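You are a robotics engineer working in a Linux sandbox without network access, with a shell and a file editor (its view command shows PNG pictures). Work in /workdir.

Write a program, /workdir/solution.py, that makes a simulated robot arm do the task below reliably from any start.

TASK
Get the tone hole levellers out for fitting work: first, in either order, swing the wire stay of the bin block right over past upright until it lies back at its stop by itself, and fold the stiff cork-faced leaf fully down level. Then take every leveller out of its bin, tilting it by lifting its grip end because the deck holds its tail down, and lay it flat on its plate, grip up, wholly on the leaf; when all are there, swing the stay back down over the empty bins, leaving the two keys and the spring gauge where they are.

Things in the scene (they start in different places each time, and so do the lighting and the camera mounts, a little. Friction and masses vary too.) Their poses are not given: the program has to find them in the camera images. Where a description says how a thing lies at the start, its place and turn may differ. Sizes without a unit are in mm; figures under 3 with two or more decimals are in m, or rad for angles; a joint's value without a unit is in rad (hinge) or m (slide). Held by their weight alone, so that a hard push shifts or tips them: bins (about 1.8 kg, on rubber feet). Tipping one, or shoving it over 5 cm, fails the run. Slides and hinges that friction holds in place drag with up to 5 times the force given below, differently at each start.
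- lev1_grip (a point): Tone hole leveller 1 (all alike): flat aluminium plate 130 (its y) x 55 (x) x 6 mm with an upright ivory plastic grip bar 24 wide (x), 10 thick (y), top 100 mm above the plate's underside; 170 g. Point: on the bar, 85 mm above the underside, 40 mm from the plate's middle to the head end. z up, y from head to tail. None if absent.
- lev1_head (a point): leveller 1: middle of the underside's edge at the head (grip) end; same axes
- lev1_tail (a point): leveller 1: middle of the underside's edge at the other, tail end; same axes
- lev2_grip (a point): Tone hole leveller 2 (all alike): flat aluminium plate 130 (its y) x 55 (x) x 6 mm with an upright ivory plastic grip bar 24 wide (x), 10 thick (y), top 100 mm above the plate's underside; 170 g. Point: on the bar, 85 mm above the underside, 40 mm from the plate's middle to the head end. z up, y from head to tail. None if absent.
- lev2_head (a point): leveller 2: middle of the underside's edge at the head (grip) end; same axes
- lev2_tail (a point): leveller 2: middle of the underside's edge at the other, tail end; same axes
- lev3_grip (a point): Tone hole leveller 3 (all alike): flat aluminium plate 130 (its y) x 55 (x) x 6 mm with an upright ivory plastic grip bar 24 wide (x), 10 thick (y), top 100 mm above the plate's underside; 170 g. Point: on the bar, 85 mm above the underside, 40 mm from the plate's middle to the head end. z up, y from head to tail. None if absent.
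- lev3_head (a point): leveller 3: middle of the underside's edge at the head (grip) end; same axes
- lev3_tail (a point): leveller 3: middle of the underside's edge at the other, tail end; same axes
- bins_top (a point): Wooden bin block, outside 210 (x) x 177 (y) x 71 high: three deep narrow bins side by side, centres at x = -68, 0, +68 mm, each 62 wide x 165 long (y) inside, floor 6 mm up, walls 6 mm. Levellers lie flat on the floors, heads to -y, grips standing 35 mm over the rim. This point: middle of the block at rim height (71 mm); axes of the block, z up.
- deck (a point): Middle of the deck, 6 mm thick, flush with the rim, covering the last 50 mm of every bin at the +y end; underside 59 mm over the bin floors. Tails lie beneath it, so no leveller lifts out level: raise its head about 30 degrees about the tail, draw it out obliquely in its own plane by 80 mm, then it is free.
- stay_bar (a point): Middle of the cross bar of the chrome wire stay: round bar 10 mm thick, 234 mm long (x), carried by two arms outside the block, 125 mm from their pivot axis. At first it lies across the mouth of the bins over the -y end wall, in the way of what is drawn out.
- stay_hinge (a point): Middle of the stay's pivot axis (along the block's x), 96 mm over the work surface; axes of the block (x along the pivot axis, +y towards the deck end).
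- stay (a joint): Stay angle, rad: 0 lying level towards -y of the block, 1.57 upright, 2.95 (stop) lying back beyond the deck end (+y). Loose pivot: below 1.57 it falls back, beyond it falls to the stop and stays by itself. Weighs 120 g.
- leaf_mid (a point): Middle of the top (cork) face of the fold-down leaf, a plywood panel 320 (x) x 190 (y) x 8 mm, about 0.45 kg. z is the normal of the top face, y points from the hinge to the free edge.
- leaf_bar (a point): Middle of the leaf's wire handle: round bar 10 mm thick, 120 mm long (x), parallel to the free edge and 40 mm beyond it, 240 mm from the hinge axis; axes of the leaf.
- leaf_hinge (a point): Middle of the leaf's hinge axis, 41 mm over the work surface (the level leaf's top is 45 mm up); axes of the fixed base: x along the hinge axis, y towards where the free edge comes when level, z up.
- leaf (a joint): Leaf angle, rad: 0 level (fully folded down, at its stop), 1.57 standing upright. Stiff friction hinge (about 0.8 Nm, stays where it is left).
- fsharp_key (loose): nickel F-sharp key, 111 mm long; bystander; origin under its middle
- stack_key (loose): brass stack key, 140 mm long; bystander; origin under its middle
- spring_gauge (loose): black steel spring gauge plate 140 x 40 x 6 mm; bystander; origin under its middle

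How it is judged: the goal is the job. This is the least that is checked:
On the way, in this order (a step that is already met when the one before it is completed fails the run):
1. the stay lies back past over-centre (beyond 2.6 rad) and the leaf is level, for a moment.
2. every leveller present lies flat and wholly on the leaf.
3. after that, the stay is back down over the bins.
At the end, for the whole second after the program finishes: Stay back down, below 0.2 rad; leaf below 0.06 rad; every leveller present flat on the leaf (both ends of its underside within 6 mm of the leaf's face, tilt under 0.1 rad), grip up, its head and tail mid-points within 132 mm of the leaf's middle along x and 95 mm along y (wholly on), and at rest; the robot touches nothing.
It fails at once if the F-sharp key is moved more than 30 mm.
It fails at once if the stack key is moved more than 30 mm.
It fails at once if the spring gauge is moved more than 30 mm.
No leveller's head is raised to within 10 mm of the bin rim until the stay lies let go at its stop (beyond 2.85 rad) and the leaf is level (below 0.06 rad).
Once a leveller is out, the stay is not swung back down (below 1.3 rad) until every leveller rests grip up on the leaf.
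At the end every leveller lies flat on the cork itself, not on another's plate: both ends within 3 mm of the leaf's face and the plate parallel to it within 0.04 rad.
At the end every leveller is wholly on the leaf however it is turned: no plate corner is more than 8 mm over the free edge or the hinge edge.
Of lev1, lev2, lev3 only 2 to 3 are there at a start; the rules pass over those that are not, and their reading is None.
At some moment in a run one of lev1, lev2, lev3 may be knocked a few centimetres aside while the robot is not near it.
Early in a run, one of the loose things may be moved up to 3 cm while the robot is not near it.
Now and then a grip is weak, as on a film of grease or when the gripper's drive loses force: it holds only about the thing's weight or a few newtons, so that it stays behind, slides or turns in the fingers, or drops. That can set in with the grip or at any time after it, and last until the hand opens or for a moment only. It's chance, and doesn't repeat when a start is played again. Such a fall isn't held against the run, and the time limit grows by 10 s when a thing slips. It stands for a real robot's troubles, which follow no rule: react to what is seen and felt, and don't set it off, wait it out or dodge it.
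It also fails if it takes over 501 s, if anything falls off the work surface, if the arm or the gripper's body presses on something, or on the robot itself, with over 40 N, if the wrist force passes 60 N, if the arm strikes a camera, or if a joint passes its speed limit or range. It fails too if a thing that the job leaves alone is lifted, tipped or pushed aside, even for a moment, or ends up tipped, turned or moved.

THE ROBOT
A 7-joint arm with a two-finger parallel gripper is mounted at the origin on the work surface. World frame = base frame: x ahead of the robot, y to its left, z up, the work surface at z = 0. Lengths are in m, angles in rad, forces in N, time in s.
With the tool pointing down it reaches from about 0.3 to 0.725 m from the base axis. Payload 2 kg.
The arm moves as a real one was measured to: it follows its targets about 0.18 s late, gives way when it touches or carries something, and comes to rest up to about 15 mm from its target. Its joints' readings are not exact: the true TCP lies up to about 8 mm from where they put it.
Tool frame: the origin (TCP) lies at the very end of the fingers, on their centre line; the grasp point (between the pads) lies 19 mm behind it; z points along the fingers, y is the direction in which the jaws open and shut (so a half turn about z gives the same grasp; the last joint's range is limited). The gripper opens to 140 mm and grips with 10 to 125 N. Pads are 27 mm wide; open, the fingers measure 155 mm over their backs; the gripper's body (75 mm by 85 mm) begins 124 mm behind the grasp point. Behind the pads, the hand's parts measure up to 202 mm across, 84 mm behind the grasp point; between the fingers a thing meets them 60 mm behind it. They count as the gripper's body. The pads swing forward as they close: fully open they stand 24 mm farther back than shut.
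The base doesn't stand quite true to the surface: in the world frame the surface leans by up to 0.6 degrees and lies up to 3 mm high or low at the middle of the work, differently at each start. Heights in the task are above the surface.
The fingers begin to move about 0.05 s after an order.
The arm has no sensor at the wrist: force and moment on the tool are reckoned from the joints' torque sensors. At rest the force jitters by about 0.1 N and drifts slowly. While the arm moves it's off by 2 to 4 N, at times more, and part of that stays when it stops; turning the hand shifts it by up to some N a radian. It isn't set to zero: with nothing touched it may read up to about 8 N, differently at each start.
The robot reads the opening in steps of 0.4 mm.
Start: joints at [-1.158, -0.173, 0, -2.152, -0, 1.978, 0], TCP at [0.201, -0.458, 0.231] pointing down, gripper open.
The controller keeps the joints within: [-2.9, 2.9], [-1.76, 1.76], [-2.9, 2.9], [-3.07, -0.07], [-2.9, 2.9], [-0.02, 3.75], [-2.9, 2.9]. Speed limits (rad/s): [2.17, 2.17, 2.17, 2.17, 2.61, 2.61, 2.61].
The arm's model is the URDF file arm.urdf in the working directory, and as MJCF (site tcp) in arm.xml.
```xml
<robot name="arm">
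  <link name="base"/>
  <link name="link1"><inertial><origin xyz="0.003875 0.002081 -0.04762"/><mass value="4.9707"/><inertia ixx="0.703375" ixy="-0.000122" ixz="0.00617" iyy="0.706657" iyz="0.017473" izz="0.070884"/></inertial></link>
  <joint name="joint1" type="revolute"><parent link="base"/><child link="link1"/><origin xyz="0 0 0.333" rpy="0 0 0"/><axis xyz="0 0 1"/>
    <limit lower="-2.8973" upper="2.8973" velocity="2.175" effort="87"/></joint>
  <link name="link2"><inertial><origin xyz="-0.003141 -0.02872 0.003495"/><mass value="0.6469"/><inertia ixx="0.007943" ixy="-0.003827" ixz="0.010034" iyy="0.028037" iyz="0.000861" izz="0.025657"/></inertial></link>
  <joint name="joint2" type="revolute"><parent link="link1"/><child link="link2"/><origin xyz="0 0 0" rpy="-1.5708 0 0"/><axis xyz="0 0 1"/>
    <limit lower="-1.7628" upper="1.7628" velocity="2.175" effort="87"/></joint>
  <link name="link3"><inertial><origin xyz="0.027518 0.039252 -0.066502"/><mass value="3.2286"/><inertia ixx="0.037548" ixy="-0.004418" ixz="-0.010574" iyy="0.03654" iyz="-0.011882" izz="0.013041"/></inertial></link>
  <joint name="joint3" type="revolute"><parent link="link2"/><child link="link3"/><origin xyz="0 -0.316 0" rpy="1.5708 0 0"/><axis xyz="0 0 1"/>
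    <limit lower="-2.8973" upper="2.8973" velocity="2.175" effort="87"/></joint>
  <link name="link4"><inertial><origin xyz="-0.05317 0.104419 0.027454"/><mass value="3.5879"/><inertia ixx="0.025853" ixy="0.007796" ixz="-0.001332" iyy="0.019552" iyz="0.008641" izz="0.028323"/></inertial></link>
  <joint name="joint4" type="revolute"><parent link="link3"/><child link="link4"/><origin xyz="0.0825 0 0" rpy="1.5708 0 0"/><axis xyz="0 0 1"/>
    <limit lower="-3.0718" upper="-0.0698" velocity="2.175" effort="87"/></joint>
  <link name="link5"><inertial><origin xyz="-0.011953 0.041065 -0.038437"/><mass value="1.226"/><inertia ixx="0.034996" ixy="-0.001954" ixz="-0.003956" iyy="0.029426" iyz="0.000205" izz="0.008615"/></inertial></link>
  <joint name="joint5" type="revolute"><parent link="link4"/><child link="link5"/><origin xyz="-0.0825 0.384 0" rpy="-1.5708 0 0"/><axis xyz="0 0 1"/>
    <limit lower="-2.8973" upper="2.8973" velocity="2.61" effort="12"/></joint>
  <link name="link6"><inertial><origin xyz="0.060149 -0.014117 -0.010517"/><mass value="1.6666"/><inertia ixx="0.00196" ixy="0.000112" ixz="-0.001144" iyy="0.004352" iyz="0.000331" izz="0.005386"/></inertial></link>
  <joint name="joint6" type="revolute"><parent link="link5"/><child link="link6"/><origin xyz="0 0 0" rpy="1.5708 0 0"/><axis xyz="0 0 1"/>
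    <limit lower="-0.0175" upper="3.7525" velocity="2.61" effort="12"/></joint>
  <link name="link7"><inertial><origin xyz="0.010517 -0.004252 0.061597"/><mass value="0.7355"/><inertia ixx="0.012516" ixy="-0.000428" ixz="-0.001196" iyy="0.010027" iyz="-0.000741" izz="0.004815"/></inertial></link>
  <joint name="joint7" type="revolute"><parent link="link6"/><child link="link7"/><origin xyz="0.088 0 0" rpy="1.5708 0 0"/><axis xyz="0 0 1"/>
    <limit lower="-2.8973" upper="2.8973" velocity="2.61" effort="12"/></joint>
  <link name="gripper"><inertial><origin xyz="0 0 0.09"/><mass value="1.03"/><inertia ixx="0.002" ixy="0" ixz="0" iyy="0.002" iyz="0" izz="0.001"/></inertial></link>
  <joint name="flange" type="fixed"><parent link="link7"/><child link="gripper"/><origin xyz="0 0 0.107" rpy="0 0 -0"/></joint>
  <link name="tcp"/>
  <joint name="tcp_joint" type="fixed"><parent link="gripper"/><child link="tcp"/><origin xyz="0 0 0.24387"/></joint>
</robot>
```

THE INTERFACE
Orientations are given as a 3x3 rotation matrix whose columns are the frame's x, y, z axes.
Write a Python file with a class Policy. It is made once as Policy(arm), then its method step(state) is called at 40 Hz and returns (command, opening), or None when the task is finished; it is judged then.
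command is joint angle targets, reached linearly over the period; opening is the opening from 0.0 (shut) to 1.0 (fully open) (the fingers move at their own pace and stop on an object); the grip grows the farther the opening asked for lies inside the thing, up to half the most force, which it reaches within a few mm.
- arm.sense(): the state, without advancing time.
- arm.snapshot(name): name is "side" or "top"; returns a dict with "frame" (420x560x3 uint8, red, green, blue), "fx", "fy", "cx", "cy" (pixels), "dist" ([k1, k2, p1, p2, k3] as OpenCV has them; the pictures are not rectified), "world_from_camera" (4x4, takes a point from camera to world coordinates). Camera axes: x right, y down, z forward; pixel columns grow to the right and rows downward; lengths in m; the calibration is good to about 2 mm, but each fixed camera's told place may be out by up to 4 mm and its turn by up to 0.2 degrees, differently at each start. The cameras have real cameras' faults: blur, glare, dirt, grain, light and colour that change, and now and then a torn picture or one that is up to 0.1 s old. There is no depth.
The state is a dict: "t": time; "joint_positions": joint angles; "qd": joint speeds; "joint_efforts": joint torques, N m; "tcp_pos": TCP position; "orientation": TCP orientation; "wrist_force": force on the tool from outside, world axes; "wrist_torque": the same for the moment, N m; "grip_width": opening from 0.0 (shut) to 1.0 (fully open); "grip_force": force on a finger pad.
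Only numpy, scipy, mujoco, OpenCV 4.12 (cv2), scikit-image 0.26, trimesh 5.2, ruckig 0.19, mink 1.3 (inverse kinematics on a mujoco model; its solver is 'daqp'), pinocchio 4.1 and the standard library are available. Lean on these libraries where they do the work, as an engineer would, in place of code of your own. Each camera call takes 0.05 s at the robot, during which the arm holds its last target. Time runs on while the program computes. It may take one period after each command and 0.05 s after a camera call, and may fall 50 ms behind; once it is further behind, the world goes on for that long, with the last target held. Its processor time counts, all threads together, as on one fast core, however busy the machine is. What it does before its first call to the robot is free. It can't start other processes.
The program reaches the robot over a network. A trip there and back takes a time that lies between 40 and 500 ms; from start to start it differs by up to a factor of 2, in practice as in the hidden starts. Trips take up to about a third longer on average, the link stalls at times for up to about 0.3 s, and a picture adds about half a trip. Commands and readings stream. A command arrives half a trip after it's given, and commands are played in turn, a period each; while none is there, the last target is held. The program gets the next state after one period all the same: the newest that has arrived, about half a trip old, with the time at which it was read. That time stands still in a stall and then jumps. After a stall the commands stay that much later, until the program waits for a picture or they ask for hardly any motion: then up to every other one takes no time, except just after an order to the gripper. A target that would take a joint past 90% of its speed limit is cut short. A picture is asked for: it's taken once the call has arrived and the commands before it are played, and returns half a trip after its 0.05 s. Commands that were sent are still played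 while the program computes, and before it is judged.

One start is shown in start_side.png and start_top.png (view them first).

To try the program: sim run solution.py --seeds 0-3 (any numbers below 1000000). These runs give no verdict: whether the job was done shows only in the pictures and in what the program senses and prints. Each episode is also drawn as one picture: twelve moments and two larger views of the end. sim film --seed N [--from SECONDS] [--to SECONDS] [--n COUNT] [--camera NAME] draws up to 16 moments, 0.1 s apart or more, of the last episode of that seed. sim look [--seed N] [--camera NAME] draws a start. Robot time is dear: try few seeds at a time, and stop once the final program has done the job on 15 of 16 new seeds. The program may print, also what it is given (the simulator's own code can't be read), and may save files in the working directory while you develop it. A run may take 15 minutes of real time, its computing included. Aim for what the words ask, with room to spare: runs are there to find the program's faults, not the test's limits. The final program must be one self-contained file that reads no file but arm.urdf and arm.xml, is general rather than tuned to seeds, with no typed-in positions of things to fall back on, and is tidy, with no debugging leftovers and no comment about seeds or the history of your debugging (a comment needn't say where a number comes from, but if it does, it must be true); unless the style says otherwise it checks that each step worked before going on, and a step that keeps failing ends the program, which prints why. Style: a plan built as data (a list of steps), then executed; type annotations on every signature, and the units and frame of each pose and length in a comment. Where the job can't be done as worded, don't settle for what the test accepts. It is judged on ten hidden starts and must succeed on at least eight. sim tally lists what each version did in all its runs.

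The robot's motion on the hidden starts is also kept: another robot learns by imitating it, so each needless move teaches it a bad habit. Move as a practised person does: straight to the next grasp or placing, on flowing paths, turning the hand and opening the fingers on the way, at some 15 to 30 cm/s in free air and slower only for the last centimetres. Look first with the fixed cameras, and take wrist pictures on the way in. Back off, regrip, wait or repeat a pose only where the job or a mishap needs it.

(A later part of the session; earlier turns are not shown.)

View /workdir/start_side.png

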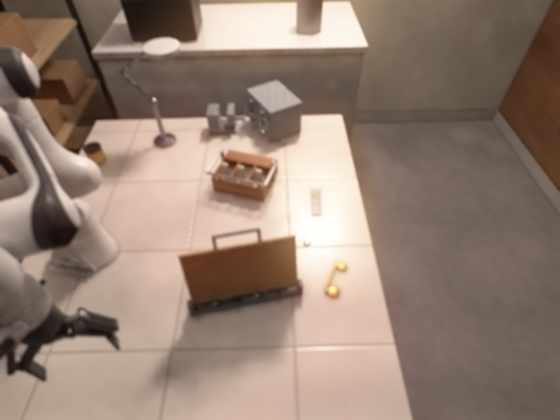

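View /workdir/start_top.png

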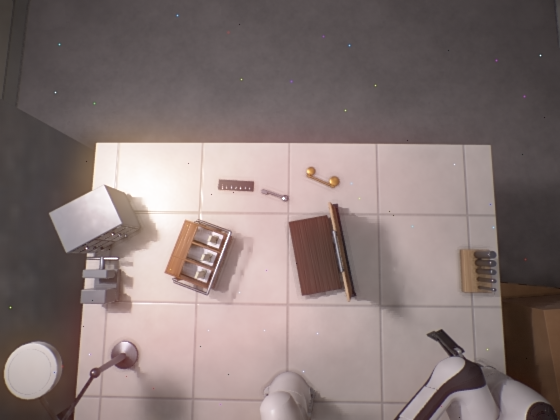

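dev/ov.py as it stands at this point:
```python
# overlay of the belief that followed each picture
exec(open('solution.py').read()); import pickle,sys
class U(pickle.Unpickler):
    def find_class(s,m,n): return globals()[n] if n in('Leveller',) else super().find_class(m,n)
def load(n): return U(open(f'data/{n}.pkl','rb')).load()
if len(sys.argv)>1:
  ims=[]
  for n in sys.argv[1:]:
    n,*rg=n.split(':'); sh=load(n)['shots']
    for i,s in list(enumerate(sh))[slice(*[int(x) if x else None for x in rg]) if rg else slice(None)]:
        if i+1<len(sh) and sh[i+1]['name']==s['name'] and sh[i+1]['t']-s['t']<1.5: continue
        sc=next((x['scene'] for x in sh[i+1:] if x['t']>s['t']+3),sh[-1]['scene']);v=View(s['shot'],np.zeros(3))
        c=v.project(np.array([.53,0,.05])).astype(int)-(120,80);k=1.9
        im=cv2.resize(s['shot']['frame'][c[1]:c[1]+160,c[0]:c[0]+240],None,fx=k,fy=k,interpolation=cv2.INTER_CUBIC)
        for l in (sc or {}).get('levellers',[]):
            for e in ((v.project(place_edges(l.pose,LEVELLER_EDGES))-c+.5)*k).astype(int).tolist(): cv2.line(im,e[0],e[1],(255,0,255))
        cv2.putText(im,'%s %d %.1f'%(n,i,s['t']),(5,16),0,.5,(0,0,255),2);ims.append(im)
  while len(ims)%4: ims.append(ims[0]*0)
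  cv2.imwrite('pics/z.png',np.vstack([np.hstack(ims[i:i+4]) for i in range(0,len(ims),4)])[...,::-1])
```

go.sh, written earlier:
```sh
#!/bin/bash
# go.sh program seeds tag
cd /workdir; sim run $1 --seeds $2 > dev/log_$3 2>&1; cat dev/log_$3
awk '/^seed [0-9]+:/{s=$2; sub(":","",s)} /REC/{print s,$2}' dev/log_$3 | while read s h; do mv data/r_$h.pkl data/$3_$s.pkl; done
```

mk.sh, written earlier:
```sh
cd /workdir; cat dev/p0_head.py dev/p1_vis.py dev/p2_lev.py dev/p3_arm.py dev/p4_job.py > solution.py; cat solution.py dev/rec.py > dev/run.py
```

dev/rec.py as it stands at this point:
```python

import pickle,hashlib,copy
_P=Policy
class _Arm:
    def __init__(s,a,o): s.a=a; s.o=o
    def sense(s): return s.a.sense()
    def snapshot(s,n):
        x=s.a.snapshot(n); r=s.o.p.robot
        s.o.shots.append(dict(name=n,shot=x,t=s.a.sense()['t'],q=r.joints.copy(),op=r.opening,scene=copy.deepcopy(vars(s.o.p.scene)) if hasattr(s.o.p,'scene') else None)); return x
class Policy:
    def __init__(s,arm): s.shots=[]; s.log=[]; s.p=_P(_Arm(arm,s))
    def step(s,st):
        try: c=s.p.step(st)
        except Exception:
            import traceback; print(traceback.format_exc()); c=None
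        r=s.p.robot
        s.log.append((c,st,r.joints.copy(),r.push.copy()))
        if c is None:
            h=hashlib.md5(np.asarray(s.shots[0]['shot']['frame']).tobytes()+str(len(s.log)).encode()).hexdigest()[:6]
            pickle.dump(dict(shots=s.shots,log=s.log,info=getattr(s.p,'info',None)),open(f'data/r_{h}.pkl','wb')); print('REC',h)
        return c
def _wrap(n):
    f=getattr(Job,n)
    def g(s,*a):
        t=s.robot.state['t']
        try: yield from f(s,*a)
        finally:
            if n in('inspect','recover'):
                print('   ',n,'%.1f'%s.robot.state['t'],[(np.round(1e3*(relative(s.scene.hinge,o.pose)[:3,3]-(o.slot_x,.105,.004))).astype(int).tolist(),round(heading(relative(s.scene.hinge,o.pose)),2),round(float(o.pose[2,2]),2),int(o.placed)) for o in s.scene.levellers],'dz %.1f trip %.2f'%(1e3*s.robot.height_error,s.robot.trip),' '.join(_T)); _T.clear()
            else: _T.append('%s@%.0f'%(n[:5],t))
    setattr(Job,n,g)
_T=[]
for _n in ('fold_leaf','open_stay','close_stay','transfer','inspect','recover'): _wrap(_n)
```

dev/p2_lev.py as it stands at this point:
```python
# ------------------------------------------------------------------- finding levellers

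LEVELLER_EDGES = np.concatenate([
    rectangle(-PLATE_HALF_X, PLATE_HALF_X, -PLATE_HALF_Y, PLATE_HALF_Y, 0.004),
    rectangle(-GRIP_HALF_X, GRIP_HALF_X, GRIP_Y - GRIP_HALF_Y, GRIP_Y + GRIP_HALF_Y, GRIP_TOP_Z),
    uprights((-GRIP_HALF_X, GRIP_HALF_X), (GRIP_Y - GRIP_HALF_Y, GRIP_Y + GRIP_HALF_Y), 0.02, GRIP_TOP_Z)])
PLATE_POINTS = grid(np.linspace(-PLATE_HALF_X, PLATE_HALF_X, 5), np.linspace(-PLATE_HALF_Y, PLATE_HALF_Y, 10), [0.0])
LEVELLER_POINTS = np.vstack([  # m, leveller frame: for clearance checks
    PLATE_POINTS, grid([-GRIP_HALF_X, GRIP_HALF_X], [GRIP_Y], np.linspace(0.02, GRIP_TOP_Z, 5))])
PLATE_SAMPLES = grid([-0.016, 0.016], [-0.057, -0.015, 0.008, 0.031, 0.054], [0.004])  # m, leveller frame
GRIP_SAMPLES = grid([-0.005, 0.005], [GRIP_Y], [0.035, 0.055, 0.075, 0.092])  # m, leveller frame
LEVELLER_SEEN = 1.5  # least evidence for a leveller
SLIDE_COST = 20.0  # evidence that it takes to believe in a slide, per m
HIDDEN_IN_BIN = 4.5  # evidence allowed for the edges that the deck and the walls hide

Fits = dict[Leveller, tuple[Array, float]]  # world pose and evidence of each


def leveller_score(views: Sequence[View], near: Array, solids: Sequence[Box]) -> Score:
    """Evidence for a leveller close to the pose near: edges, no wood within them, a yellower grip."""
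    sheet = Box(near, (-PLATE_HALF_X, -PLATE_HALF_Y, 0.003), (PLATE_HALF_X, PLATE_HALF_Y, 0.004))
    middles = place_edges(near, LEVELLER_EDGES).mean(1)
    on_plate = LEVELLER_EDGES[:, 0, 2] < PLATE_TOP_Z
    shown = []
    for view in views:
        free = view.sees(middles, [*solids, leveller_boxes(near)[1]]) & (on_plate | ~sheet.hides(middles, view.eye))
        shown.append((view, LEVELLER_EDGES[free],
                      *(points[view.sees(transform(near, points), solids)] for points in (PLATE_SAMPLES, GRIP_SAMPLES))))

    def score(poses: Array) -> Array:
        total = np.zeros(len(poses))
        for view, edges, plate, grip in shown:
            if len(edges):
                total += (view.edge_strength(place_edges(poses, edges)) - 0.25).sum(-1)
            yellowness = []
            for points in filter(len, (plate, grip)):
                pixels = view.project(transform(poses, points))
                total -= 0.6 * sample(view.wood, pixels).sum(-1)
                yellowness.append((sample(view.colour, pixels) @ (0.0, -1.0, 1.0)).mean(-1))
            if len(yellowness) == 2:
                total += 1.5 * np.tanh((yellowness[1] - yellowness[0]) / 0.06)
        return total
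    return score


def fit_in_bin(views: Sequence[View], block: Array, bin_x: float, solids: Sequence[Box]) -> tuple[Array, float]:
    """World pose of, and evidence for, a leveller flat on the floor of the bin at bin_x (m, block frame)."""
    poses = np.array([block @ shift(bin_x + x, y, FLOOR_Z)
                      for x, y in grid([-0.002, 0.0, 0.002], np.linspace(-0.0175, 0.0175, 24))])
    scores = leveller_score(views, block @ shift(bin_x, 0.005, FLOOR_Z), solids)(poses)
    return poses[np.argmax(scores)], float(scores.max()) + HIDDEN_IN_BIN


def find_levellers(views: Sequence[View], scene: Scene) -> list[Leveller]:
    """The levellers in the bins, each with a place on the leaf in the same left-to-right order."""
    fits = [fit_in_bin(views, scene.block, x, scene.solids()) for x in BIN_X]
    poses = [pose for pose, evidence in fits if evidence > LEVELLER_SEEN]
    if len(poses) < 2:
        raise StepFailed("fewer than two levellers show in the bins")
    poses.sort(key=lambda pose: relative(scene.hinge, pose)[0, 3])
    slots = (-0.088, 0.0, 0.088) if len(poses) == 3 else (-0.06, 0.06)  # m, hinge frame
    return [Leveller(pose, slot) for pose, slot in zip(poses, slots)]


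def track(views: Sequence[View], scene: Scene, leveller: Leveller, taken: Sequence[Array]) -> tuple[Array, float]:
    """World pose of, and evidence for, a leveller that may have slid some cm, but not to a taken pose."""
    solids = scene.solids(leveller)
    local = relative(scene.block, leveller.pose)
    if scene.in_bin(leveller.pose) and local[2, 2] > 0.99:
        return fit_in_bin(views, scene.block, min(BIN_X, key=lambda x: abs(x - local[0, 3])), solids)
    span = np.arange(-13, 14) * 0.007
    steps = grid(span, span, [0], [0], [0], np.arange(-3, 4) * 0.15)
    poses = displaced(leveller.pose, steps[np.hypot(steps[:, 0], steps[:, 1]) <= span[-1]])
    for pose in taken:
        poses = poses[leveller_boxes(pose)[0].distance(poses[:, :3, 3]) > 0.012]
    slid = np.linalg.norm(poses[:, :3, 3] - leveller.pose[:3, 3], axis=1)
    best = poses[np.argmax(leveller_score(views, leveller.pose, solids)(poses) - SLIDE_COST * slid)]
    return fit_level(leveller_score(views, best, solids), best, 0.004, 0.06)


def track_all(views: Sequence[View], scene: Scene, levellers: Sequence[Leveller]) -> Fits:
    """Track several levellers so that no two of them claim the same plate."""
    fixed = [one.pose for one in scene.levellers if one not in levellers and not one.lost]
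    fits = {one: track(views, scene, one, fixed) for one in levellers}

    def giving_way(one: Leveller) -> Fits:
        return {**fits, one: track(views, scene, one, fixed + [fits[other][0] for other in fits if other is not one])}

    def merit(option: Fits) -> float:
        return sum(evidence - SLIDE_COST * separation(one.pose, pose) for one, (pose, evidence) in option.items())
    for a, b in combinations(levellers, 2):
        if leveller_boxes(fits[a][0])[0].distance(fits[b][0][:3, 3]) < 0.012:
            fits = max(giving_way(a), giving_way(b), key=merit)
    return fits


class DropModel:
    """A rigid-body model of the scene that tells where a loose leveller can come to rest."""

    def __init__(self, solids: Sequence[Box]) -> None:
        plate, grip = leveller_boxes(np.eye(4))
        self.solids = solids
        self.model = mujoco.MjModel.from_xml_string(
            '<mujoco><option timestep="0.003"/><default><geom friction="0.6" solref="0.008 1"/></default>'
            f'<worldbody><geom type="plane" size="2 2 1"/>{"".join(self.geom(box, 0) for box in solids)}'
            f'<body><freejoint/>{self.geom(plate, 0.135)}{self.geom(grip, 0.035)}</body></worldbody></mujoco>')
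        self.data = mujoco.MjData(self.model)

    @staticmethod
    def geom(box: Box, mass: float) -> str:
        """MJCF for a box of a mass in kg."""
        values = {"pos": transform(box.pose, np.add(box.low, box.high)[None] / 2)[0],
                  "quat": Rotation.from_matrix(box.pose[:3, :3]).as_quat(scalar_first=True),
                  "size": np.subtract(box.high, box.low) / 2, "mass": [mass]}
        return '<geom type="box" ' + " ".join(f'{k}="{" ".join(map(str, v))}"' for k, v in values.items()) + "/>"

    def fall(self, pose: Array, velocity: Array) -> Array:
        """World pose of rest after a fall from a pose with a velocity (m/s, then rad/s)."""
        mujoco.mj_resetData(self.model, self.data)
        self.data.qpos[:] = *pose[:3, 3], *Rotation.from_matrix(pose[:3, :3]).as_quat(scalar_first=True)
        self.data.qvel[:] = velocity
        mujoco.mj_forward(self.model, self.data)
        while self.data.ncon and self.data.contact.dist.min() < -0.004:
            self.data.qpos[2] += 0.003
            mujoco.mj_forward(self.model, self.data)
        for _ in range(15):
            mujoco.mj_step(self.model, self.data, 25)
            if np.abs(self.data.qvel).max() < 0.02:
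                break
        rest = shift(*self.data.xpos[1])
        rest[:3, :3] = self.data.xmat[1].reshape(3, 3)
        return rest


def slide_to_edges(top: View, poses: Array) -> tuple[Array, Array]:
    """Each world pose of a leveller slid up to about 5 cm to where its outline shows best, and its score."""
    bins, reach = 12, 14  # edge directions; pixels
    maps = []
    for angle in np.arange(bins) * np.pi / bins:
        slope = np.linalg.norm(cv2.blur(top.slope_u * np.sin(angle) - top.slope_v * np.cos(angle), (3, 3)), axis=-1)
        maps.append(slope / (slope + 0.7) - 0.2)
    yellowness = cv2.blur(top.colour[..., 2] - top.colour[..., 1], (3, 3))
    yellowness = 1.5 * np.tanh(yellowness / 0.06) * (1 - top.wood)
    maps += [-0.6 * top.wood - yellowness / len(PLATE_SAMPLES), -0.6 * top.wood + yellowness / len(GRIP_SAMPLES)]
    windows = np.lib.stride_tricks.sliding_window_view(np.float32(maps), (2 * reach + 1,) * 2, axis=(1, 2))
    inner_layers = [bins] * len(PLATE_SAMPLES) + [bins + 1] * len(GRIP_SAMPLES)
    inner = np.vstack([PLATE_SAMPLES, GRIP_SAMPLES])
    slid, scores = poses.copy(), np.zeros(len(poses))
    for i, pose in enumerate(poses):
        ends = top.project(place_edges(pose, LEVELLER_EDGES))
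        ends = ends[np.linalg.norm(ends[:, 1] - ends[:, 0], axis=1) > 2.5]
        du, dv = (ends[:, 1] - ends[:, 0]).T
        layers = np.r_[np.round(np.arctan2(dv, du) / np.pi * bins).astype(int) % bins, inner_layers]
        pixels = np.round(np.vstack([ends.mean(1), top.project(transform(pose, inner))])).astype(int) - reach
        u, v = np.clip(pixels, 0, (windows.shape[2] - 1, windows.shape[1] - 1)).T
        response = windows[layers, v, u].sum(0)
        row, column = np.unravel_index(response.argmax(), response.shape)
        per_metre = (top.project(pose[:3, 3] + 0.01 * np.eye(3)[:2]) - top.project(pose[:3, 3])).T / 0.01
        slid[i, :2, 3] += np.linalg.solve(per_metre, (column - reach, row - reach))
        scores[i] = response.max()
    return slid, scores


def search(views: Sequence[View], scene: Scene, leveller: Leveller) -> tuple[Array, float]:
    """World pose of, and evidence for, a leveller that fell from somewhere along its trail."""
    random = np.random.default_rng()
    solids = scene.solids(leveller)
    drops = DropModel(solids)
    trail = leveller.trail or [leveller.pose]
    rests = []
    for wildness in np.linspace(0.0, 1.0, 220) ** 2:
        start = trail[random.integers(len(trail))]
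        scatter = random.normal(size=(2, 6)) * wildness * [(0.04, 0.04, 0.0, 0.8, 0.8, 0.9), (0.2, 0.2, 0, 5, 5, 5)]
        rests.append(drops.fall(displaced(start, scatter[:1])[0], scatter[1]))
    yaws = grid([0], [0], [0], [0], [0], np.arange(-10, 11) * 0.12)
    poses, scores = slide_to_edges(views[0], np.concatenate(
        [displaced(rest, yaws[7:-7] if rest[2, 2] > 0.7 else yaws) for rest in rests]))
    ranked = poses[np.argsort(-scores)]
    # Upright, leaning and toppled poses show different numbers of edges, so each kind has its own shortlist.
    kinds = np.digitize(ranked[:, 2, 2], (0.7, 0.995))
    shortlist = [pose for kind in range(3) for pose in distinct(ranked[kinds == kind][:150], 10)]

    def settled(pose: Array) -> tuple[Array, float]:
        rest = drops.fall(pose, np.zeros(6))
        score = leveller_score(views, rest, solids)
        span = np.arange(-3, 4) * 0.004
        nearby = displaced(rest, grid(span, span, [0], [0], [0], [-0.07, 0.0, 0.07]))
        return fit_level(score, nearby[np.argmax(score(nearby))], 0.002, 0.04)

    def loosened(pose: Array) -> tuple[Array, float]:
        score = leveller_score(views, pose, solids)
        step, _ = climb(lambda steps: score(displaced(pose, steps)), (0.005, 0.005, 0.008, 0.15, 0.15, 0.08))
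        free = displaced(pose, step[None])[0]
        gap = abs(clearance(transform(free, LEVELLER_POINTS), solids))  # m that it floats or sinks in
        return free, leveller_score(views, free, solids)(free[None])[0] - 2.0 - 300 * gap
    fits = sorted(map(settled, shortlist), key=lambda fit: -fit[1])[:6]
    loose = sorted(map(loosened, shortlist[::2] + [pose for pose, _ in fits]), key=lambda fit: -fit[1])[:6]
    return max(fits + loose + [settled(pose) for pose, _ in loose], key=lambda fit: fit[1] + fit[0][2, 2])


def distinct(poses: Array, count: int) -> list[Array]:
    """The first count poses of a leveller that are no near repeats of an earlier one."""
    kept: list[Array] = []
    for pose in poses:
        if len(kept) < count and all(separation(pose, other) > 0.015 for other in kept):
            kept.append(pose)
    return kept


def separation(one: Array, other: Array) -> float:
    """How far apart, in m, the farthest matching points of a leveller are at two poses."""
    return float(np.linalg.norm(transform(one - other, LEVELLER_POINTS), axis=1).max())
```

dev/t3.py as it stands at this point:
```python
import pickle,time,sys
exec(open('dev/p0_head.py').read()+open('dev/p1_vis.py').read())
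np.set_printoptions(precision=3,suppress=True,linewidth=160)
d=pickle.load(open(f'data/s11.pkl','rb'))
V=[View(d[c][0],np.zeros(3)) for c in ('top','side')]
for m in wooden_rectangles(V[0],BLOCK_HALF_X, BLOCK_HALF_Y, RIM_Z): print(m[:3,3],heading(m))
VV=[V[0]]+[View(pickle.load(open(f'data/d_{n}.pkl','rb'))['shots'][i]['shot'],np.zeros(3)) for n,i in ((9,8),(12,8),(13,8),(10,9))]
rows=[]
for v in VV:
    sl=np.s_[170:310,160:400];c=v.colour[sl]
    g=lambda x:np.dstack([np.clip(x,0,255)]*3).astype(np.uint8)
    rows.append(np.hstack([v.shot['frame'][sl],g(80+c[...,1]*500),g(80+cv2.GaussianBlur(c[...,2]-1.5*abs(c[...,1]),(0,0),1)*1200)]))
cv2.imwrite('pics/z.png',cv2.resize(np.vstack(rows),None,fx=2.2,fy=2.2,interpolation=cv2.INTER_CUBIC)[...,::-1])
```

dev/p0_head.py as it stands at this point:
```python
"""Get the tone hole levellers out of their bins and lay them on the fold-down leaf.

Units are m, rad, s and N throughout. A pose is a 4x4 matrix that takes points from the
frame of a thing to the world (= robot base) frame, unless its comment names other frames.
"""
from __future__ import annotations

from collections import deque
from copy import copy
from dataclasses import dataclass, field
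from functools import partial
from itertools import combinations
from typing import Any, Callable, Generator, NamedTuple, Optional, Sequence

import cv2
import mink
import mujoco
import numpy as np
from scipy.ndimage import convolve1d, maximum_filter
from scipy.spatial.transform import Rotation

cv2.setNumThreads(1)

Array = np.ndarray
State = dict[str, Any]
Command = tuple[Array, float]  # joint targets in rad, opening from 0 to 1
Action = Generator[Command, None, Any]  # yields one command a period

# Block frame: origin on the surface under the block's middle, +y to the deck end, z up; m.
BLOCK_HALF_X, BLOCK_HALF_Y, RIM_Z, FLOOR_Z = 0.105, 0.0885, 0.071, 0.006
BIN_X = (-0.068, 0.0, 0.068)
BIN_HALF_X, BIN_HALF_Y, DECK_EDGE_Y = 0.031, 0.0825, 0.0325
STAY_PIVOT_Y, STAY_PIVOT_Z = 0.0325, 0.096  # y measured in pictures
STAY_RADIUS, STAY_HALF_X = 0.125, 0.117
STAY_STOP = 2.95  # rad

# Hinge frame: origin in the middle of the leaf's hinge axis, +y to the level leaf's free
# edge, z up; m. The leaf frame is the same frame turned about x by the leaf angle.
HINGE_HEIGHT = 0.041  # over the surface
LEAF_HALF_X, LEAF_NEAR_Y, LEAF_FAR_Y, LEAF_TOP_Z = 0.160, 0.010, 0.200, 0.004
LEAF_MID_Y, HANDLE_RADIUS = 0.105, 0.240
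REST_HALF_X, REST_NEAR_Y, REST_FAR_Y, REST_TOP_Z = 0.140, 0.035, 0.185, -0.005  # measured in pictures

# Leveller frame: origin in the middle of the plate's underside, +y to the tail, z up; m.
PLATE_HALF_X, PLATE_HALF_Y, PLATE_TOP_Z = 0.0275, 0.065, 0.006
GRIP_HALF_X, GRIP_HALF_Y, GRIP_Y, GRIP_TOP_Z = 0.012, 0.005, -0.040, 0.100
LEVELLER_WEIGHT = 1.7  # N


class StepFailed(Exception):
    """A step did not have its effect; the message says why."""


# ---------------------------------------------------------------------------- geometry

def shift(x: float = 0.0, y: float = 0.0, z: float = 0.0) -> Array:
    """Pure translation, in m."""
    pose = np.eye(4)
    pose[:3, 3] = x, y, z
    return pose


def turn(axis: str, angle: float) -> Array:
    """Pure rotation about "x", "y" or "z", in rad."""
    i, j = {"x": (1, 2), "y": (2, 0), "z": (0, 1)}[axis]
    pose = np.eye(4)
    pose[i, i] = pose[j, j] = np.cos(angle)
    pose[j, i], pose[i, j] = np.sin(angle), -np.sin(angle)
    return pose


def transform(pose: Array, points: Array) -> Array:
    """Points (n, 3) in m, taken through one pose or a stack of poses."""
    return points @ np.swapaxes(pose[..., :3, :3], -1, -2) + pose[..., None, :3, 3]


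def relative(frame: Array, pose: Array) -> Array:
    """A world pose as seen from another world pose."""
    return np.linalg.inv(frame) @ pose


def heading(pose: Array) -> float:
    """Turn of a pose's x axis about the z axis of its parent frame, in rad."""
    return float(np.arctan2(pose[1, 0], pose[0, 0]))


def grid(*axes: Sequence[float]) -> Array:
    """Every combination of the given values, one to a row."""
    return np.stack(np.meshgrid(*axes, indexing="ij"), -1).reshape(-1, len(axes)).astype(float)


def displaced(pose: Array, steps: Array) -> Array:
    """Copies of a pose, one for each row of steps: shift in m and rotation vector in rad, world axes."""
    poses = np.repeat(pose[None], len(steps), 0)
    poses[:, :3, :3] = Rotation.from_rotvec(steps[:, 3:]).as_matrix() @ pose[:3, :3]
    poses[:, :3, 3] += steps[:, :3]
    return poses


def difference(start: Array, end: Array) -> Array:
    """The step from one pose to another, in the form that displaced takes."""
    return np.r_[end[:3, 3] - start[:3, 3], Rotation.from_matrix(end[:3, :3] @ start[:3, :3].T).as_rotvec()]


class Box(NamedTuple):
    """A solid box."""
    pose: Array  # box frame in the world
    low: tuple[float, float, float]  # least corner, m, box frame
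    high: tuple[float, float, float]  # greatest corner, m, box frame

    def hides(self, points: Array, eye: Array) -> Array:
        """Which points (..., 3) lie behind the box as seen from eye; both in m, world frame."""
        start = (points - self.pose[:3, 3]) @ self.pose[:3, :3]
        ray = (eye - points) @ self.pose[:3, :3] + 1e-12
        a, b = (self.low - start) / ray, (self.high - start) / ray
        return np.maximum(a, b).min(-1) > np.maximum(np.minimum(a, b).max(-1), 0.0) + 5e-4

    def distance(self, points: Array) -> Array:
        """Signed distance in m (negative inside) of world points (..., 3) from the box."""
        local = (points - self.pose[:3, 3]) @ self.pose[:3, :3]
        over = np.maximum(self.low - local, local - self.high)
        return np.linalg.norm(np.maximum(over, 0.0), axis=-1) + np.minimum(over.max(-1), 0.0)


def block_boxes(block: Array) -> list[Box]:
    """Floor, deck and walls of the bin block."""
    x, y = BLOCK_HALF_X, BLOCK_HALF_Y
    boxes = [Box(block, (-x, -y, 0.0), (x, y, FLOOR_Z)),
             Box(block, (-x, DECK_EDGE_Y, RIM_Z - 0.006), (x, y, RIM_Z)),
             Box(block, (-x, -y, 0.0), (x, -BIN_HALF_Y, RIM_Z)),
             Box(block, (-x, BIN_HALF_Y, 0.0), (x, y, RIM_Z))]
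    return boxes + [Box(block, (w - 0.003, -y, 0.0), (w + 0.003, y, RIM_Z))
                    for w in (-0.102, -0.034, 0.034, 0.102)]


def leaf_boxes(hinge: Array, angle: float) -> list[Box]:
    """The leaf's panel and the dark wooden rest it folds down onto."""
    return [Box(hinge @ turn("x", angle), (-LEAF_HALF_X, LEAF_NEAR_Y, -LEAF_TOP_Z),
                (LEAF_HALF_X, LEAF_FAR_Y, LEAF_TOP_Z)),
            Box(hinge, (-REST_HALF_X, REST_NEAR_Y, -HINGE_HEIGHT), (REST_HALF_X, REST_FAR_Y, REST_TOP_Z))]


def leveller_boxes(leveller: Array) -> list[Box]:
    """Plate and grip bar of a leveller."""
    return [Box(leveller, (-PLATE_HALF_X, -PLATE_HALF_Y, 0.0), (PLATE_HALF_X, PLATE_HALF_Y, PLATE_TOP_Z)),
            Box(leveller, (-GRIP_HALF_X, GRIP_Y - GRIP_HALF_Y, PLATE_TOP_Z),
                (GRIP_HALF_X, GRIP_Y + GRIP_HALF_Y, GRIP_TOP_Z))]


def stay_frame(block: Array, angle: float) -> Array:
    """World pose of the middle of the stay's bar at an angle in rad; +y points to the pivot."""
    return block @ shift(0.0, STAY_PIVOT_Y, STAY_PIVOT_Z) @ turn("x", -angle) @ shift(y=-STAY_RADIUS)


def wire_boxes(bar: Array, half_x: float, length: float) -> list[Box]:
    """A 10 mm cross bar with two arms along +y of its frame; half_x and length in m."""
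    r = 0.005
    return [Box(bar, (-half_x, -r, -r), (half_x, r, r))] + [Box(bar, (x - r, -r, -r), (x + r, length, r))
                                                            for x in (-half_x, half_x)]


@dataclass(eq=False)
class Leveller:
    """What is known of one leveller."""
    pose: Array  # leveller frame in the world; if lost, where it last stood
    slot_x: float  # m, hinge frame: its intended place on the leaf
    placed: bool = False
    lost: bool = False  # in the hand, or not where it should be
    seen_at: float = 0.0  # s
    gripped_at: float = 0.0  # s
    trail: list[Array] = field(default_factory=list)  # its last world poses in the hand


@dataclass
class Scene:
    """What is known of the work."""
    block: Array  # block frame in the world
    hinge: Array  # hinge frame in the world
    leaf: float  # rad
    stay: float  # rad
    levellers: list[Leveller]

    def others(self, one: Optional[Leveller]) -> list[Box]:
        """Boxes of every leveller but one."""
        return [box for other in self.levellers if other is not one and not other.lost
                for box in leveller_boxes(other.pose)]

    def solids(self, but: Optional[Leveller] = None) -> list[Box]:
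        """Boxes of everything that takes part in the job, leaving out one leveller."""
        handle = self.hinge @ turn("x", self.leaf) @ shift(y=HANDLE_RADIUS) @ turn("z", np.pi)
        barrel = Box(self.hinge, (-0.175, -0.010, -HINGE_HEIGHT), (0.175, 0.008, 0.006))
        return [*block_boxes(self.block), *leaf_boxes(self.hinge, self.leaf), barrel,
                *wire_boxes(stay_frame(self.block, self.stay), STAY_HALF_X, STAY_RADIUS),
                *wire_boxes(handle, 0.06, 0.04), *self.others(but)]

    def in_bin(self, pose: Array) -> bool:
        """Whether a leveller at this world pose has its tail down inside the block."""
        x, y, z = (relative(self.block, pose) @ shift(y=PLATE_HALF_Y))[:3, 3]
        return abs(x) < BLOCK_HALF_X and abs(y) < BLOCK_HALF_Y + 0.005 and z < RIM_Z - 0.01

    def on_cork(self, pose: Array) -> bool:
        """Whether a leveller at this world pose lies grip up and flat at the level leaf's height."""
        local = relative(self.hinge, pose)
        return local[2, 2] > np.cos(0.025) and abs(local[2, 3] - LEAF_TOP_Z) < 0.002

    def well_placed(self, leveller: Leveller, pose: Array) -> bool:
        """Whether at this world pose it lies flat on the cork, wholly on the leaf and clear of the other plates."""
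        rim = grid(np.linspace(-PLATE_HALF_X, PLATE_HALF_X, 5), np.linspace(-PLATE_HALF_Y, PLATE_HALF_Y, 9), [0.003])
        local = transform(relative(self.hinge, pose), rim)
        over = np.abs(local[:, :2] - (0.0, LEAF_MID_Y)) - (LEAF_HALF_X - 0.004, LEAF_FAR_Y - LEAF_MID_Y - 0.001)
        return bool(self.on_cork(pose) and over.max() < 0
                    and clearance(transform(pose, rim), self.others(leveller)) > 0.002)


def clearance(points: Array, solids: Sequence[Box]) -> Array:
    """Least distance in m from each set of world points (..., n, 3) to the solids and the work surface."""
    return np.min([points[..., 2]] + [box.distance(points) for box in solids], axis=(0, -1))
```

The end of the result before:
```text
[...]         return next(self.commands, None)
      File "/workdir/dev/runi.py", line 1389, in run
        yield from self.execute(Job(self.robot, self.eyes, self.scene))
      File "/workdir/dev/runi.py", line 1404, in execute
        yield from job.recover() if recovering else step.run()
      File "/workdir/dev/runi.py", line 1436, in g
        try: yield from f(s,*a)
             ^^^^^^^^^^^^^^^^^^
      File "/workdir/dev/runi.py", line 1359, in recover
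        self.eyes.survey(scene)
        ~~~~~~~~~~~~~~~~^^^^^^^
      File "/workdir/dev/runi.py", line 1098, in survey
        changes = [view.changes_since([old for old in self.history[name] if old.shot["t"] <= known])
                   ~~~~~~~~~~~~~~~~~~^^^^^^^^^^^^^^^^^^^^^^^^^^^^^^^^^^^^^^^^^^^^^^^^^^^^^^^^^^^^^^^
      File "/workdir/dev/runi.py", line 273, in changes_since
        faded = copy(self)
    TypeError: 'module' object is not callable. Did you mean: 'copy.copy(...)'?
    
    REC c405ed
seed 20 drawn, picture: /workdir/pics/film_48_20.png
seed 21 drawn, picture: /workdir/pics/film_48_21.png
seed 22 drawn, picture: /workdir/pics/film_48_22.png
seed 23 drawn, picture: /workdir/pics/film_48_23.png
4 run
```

```bash
cd /workdir; sed -i 's/import pickle,hashlib,copy/import pickle,hashlib\nfrom copy import deepcopy/; s/copy.deepcopy/deepcopy/' dev/rec.py; python3 dev/ov.py b_17:4:; cat > dev/bel.py <<'E'
import sys;n=sys.argv.pop();exec(open('dev/ov.py').read())
for i,s in enumerate(load(n)['shots']):
    if s['scene']: print(i,s['name'],round(s['t'],1),[(np.round(1e3*relative(s['scene']['hinge'],o.pose)[:3,3]).astype(int).tolist(),round(heading(relative(s['scene']['hinge'],o.pose)),2),o.placed,o.lost) for o in s['scene']['levellers']])
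E
python3 dev/bel.py b_17
```

View /workdir/pics/z.png

```text
2 top 15.9 [([-100, 708, -35], -0.21, False, False), ([-34, 692, -35], -0.21, False, False), ([31, 686, -35], -0.21, False, False)]
3 top 25.0 [([-88, 105, 4], -0.0, True, False), ([-36, 690, -35], -0.2, False, False), ([30, 685, -35], -0.2, False, False)]
4 top 29.8 [([-88, 105, 4], -0.0, True, False), ([-37, 690, -35], -0.18, False, False), ([30, 685, -35], -0.18, False, False)]
5 top 36.0 [([-94, 113, 4], -0.02, True, False), ([0, 105, 4], 0.0, True, False), ([30, 685, -35], -0.18, False, False)]
6 top 40.8 [([-94, 113, 4], -0.02, True, False), ([0, 105, 4], 0.0, True, False), ([30, 687, -35], -0.18, False, False)]
7 top 51.6 [([-94, 113, 4], -0.02, True, False), ([-1, 112, 4], -0.02, True, False), ([88, 105, 4], 0.0, True, False)]
8 top 52.8 [([-94, 113, 4], -0.01, True, False), ([-1, 112, 4], -0.01, True, False), ([88, 105, 4], 0.0, True, False)]
9 side 53.6 [([-94, 113, 4], -0.01, True, False), ([-1, 112, 4], -0.01, True, False), ([88, 105, 4], 0.0, True, False)]
10 top 59.8 [([-42, 117, 4], -0.06, False, False), ([-98, 115, 4], -0.08, False, False), ([85, 112, 4], -0.01, True, False)]
11 top 64.2 [([-11, 105, 4], -0.0, True, False), ([-98, 115, 4], -0.08, False, False), ([85, 110, 4], -0.01, True, False)]
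12 top 71.0 [([-8, 110, 4], -0.01, True, False), ([-88, 105, 4], -0.0, True, False), ([85, 110, 4], -0.01, True, False)]
13 top 75.6 [([-8, 110, 4], -0.01, True, False), ([-84, 113, 4], 0.01, True, False), ([85, 110, 4], -0.01, True, False)]
```

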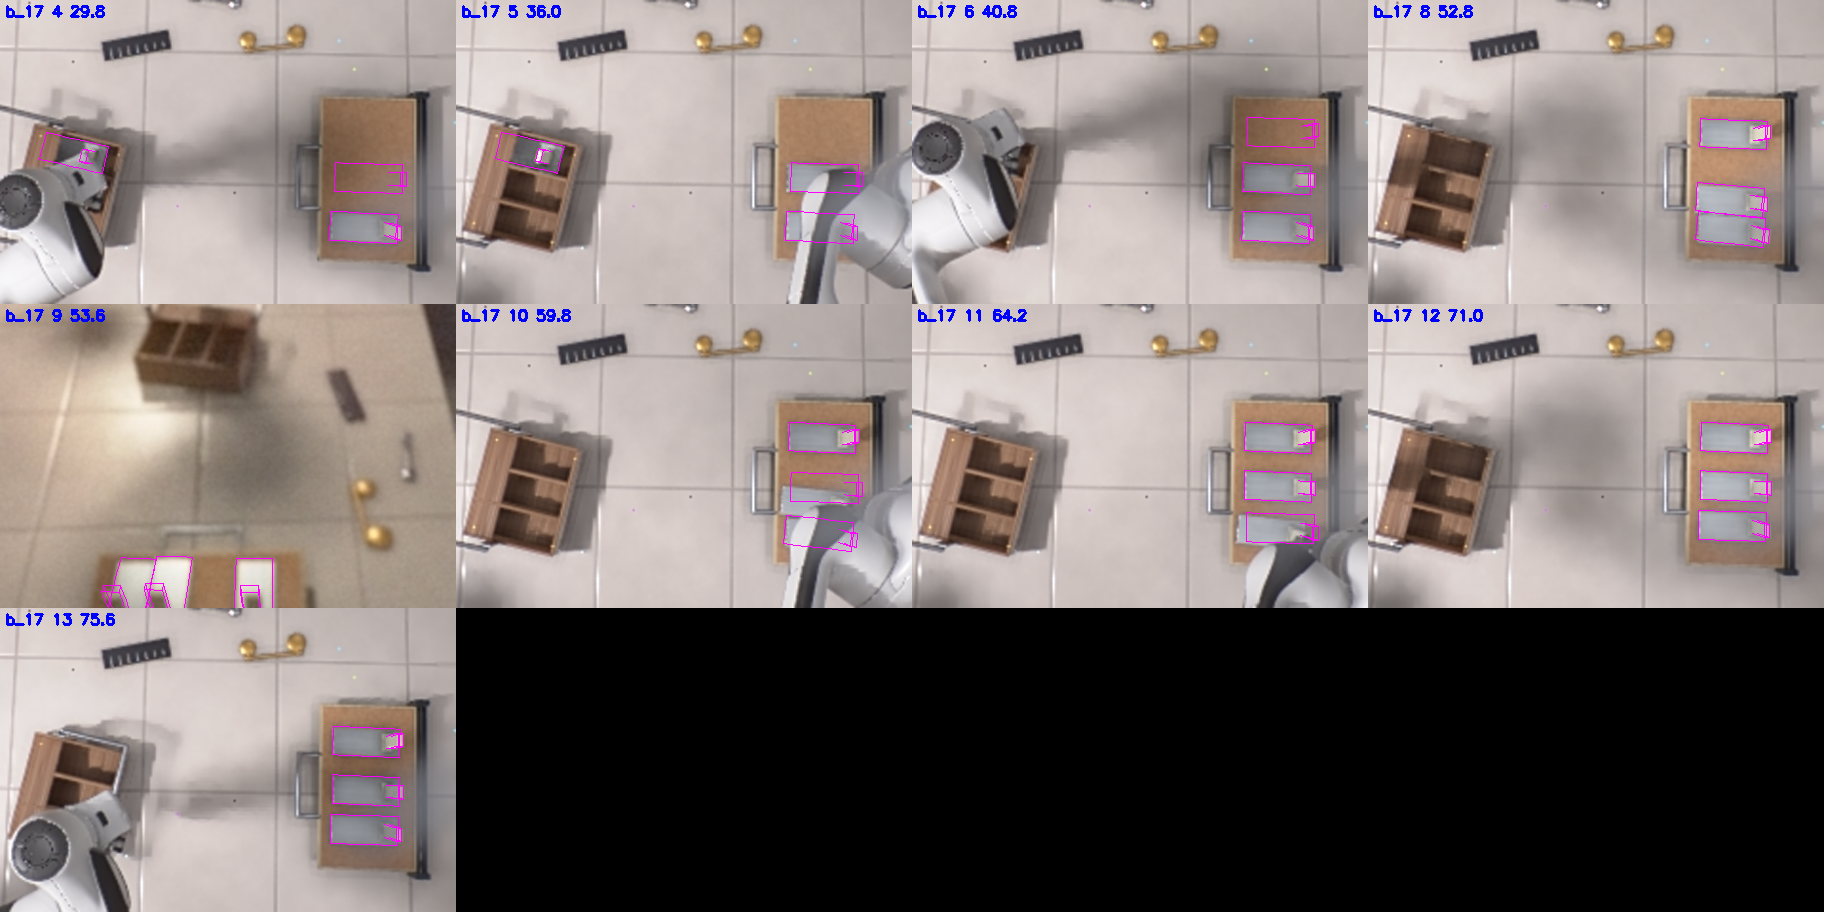

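```bash
cd /workdir; python3 - <<'E'
p='dev/p2_lev.py';s=open(p).read()
s=s.replace('''    solids = scene.solids(leveller)
    local =''','''    solids = scene.fixtures() + [leveller_boxes(pose)[1] for pose in taken]
    local =''')
s=s.replace('''key=merit)
    return fits
''','''key=merit)
    alike = [one for one in levellers if scene.on_cork(one.pose)]
    return max(({**fits, **dict(zip(alike, order))} for order in permutations(fits[one] for one in alike)), key=merit)
''').replace("SLIDE_COST * separation(one.pose, pose) for one, (pose, evidence) in option.items())","SLIDE_COST * np.linalg.norm((one.pose - pose)[:3, 3])\n                   for one, (pose, evidence) in option.items())")
open(p,'w').write(s)
p='dev/p0_head.py';s=open(p).read()
s=s.replace("import combinations","import combinations, permutations").replace('''leaving out one leveller."""
''','''leaving out one leveller."""
        return self.fixtures() + self.others(but)

    def fixtures(self) -> list[Box]:
        """Boxes of the block with its stay and of the leaf with its hinge and handle."""
''').replace(", *self.others(but)]","]")
open(p,'w').write(s)
E
sh dev/mk.sh; cat > dev/t7.py <<'E'
exec(open('dev/ov.py').read())
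sh=load('b_17')['shots'];S=Scene(**sh[7]['scene'])
for i in (7,8):
  v=View(sh[i]['shot'],np.zeros(3))
  for o,(p,e) in track_all([v],S,S.levellers).items(): print(np.round(1e3*relative(S.hinge,p)[:3,3]),round(heading(relative(S.hinge,p)),2),e)
E
python3 dev/t7.py; (cat dev/run.py dev/inj.py; echo "LO,HI=62,115") > dev/runi.py; dev/go.sh dev/runi.py 20-23 i
```

```text
[-102.  113.    4.] -0.02 4.264678430466687
[-42. 117.   4.] -0.05 4.526259804911533
[ 85. 110.   4.] -0.01 7.6546985631119036
[-102.  112.    4.] -0.01 4.237265354024908
[-42. 117.   4.] -0.05 4.54936231007577
[ 85. 110.   4.] -0.02 7.6523408999350515
seed 20: ran (122.95 s, 29.49 s of it while the program computed)
  peaks (forces smoothed over 0.04 s; joint_speed as a share of its limit): {'wrist_N': 34.06, 'joint_speed': 0.43}
  printed:
    INJECT 93 0.1 16.8
    lay leveller 1 on the leaf: it slipped out of the fingers
        recover 25.1 [([19, 86, 1], -0.12, 1.0, 0), ([42, 293, -39], -0.28, 1.0, 0), ([19, 273, -39], -0.28, 1.0, 0)] dz 3.4 trip 0.43 fold_@1 open_@8 trans@14
    INJECT 67 0.1 36.0
    lay leveller 2 on the leaf: it slipped out of the fingers
        recover 44.1 [([5, 2, 0], -0.01, 1.0, 1), ([22, 137, 8], -0.73, 0.89, 0), ([19, 272, -39], -0.28, 1.0, 0)] dz 3.4 trip 0.43 trans@25 trans@32
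        recover 73.7 [([4, 2, 0], -0.02, 1.0, 1), ([-8, 148, 9], -0.0, 0.91, 0), ([17, 267, -39], -0.27, 1.0, 0)] dz 3.4 trip 0.43 trans@44 trans@63
    lay leveller 2 on the leaf: the hand ran into something
        recover 94.2 [([4, 2, 0], -0.02, 1.0, 1), ([-6, 148, 9], 0.01, 0.91, 0), ([17, 267, -39], -0.27, 1.0, 0)] dz 3.4 trip 0.43 trans@74
    lay leveller 2 on the leaf: the hand ran into something
        recover 104.6 [([4, 1, 0], -0.01, 1.0, 1), ([-3, 147, 9], 0.01, 0.91, 0), ([17, 267, -39], -0.27, 1.0, 0)] dz 3.4 trip 0.43 trans@94
    lay leveller 2 on the leaf: the hand ran into something
        recover 115.1 [([4, 1, 0], -0.01, 1.0, 1), ([-1, 147, 9], -0.0, 0.91, 0), ([17, 267, -39], -0.27, 1.0, 0)] dz 3.4 trip 0.43 trans@105
    lay leveller 2 on the leaf: the hand ran into something
    giving up: cannot lay leveller 2 on the leaf: the hand ran into something
    REC 10dd48
seed 21: ran (41.44 s, 6.1 s of it while the program computed)
  peaks (forces smoothed over 0.04 s; joint_speed as a share of its limit): {'wrist_N': 15.4, 'joint_speed': 0.42}
  printed:
    INJECT 88 0.13 17.3
    lay leveller 1 on the leaf: it slipped out of the fingers
        recover 25.0 [([-3, 385, 20], -0.65, -0.21, 0), ([-12, 536, -39], -0.28, 1.0, 0)] dz 6.8 trip 0.39 fold_@1 open_@8 trans@14
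    lay leveller 1 on the leaf: no grasp on it is within reach
        recover 30.4 [([-3, 385, 20], -0.64, -0.21, 0), ([-12, 536, -39], -0.28, 1.0, 0)] dz 6.8 trip 0.39 trans@25
    lay leveller 1 on the leaf: no grasp on it is within reach
        recover 33.4 [([-3, 385, 20], -0.65, -0.21, 0), ([-12, 536, -39], -0.28, 1.0, 0)] dz 6.8 trip 0.39 trans@30
    lay leveller 1 on the leaf: no grasp on it is within reach
        recover 36.5 [([-2, 384, 20], -0.65, -0.21, 0), ([-12, 536, -39], -0.28, 1.0, 0)] dz 6.8 trip 0.39 trans@33
    lay leveller 1 on the leaf: no grasp on it is within reach
        recover 39.6 [([-3, 385, 20], -0.64, -0.21, 0), ([-12, 536, -39], -0.28, 1.0, 0)] dz 6.8 trip 0.39 trans@36
    lay leveller 1 on the leaf: no grasp on it is within reach
    giving up: cannot lay leveller 1 on the leaf: no grasp on it is within reach
    REC e5753b
seed 22: ran (85.73 s, 28.27 s of it while the program computed)
  peaks (forces smoothed over 0.04 s; joint_speed as a share of its limit): {'wrist_N': 13.68, 'joint_speed': 0.41}
  printed:
    INJECT 86 0.13 17.0
    lay leveller 1 on the leaf: it slipped out of the fingers
        recover 24.9 [([13, 216, -45], 0.6, 1.0, 0), ([-119, 428, -39], 0.64, 1.0, 0)] dz 2.4 trip 0.37 fold_@1 open_@8 trans@14
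    INJECT 85 0.13 46.5
    lay leveller 2 on the leaf: it slipped out of the fingers
        recover 55.1 [([2, 0, 0], -0.02, 1.0, 1), ([-28, 232, -45], 0.3, 1.0, 0)] dz 2.4 trip 0.37 trans@25 trans@43
        inspect 84.0 [([5, -2, 0], -0.01, 1.0, 1), ([6, -4, 0], 0.07, 1.0, 1)] dz 2.4 trip 0.37 trans@55 close@75
    done: the levellers are on the leaf and the stay is down
    REC a04744
seed 23: ran (65.71 s, 7.59 s of it while the program computed)
  peaks (forces smoothed over 0.04 s; joint_speed as a share of its limit): {'wrist_N': 16.44, 'joint_speed': 0.41}
  printed:
    INJECT 107 0.13 18.0
    lay leveller 1 on the leaf: it slipped out of the fingers
        recover 27.2 [([-24, 52, 10], -0.1, 0.99, 0), ([-54, 266, -39], -0.28, 1.0, 0)] dz 4.8 trip 0.49 fold_@1 open_@9 trans@15
    INJECT 105 0.13 38.6
    lay leveller 2 on the leaf: it slipped out of the fingers
        recover 48.2 [([8, -1, 0], -0.03, 1.0, 1), ([-7, 39, 1], 0.12, 1.0, 0)] dz 4.8 trip 0.49 trans@27 trans@35
        inspect 63.9 [([7, -1, 0], -0.03, 1.0, 1), ([1, 2, 0], -0.0, 1.0, 1)] dz 4.8 trip 0.49 trans@48 close@55
    done: the levellers are on the leaf and the stay is down
    REC a3df15
seed 20 drawn, picture: /workdir/pics/film_52_20.png
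seed 21 drawn, picture: /workdir/pics/film_52_21.png
seed 22 drawn, picture: /workdir/pics/film_52_22.png
seed 23 drawn, picture: /workdir/pics/film_52_23.png
4 run
```

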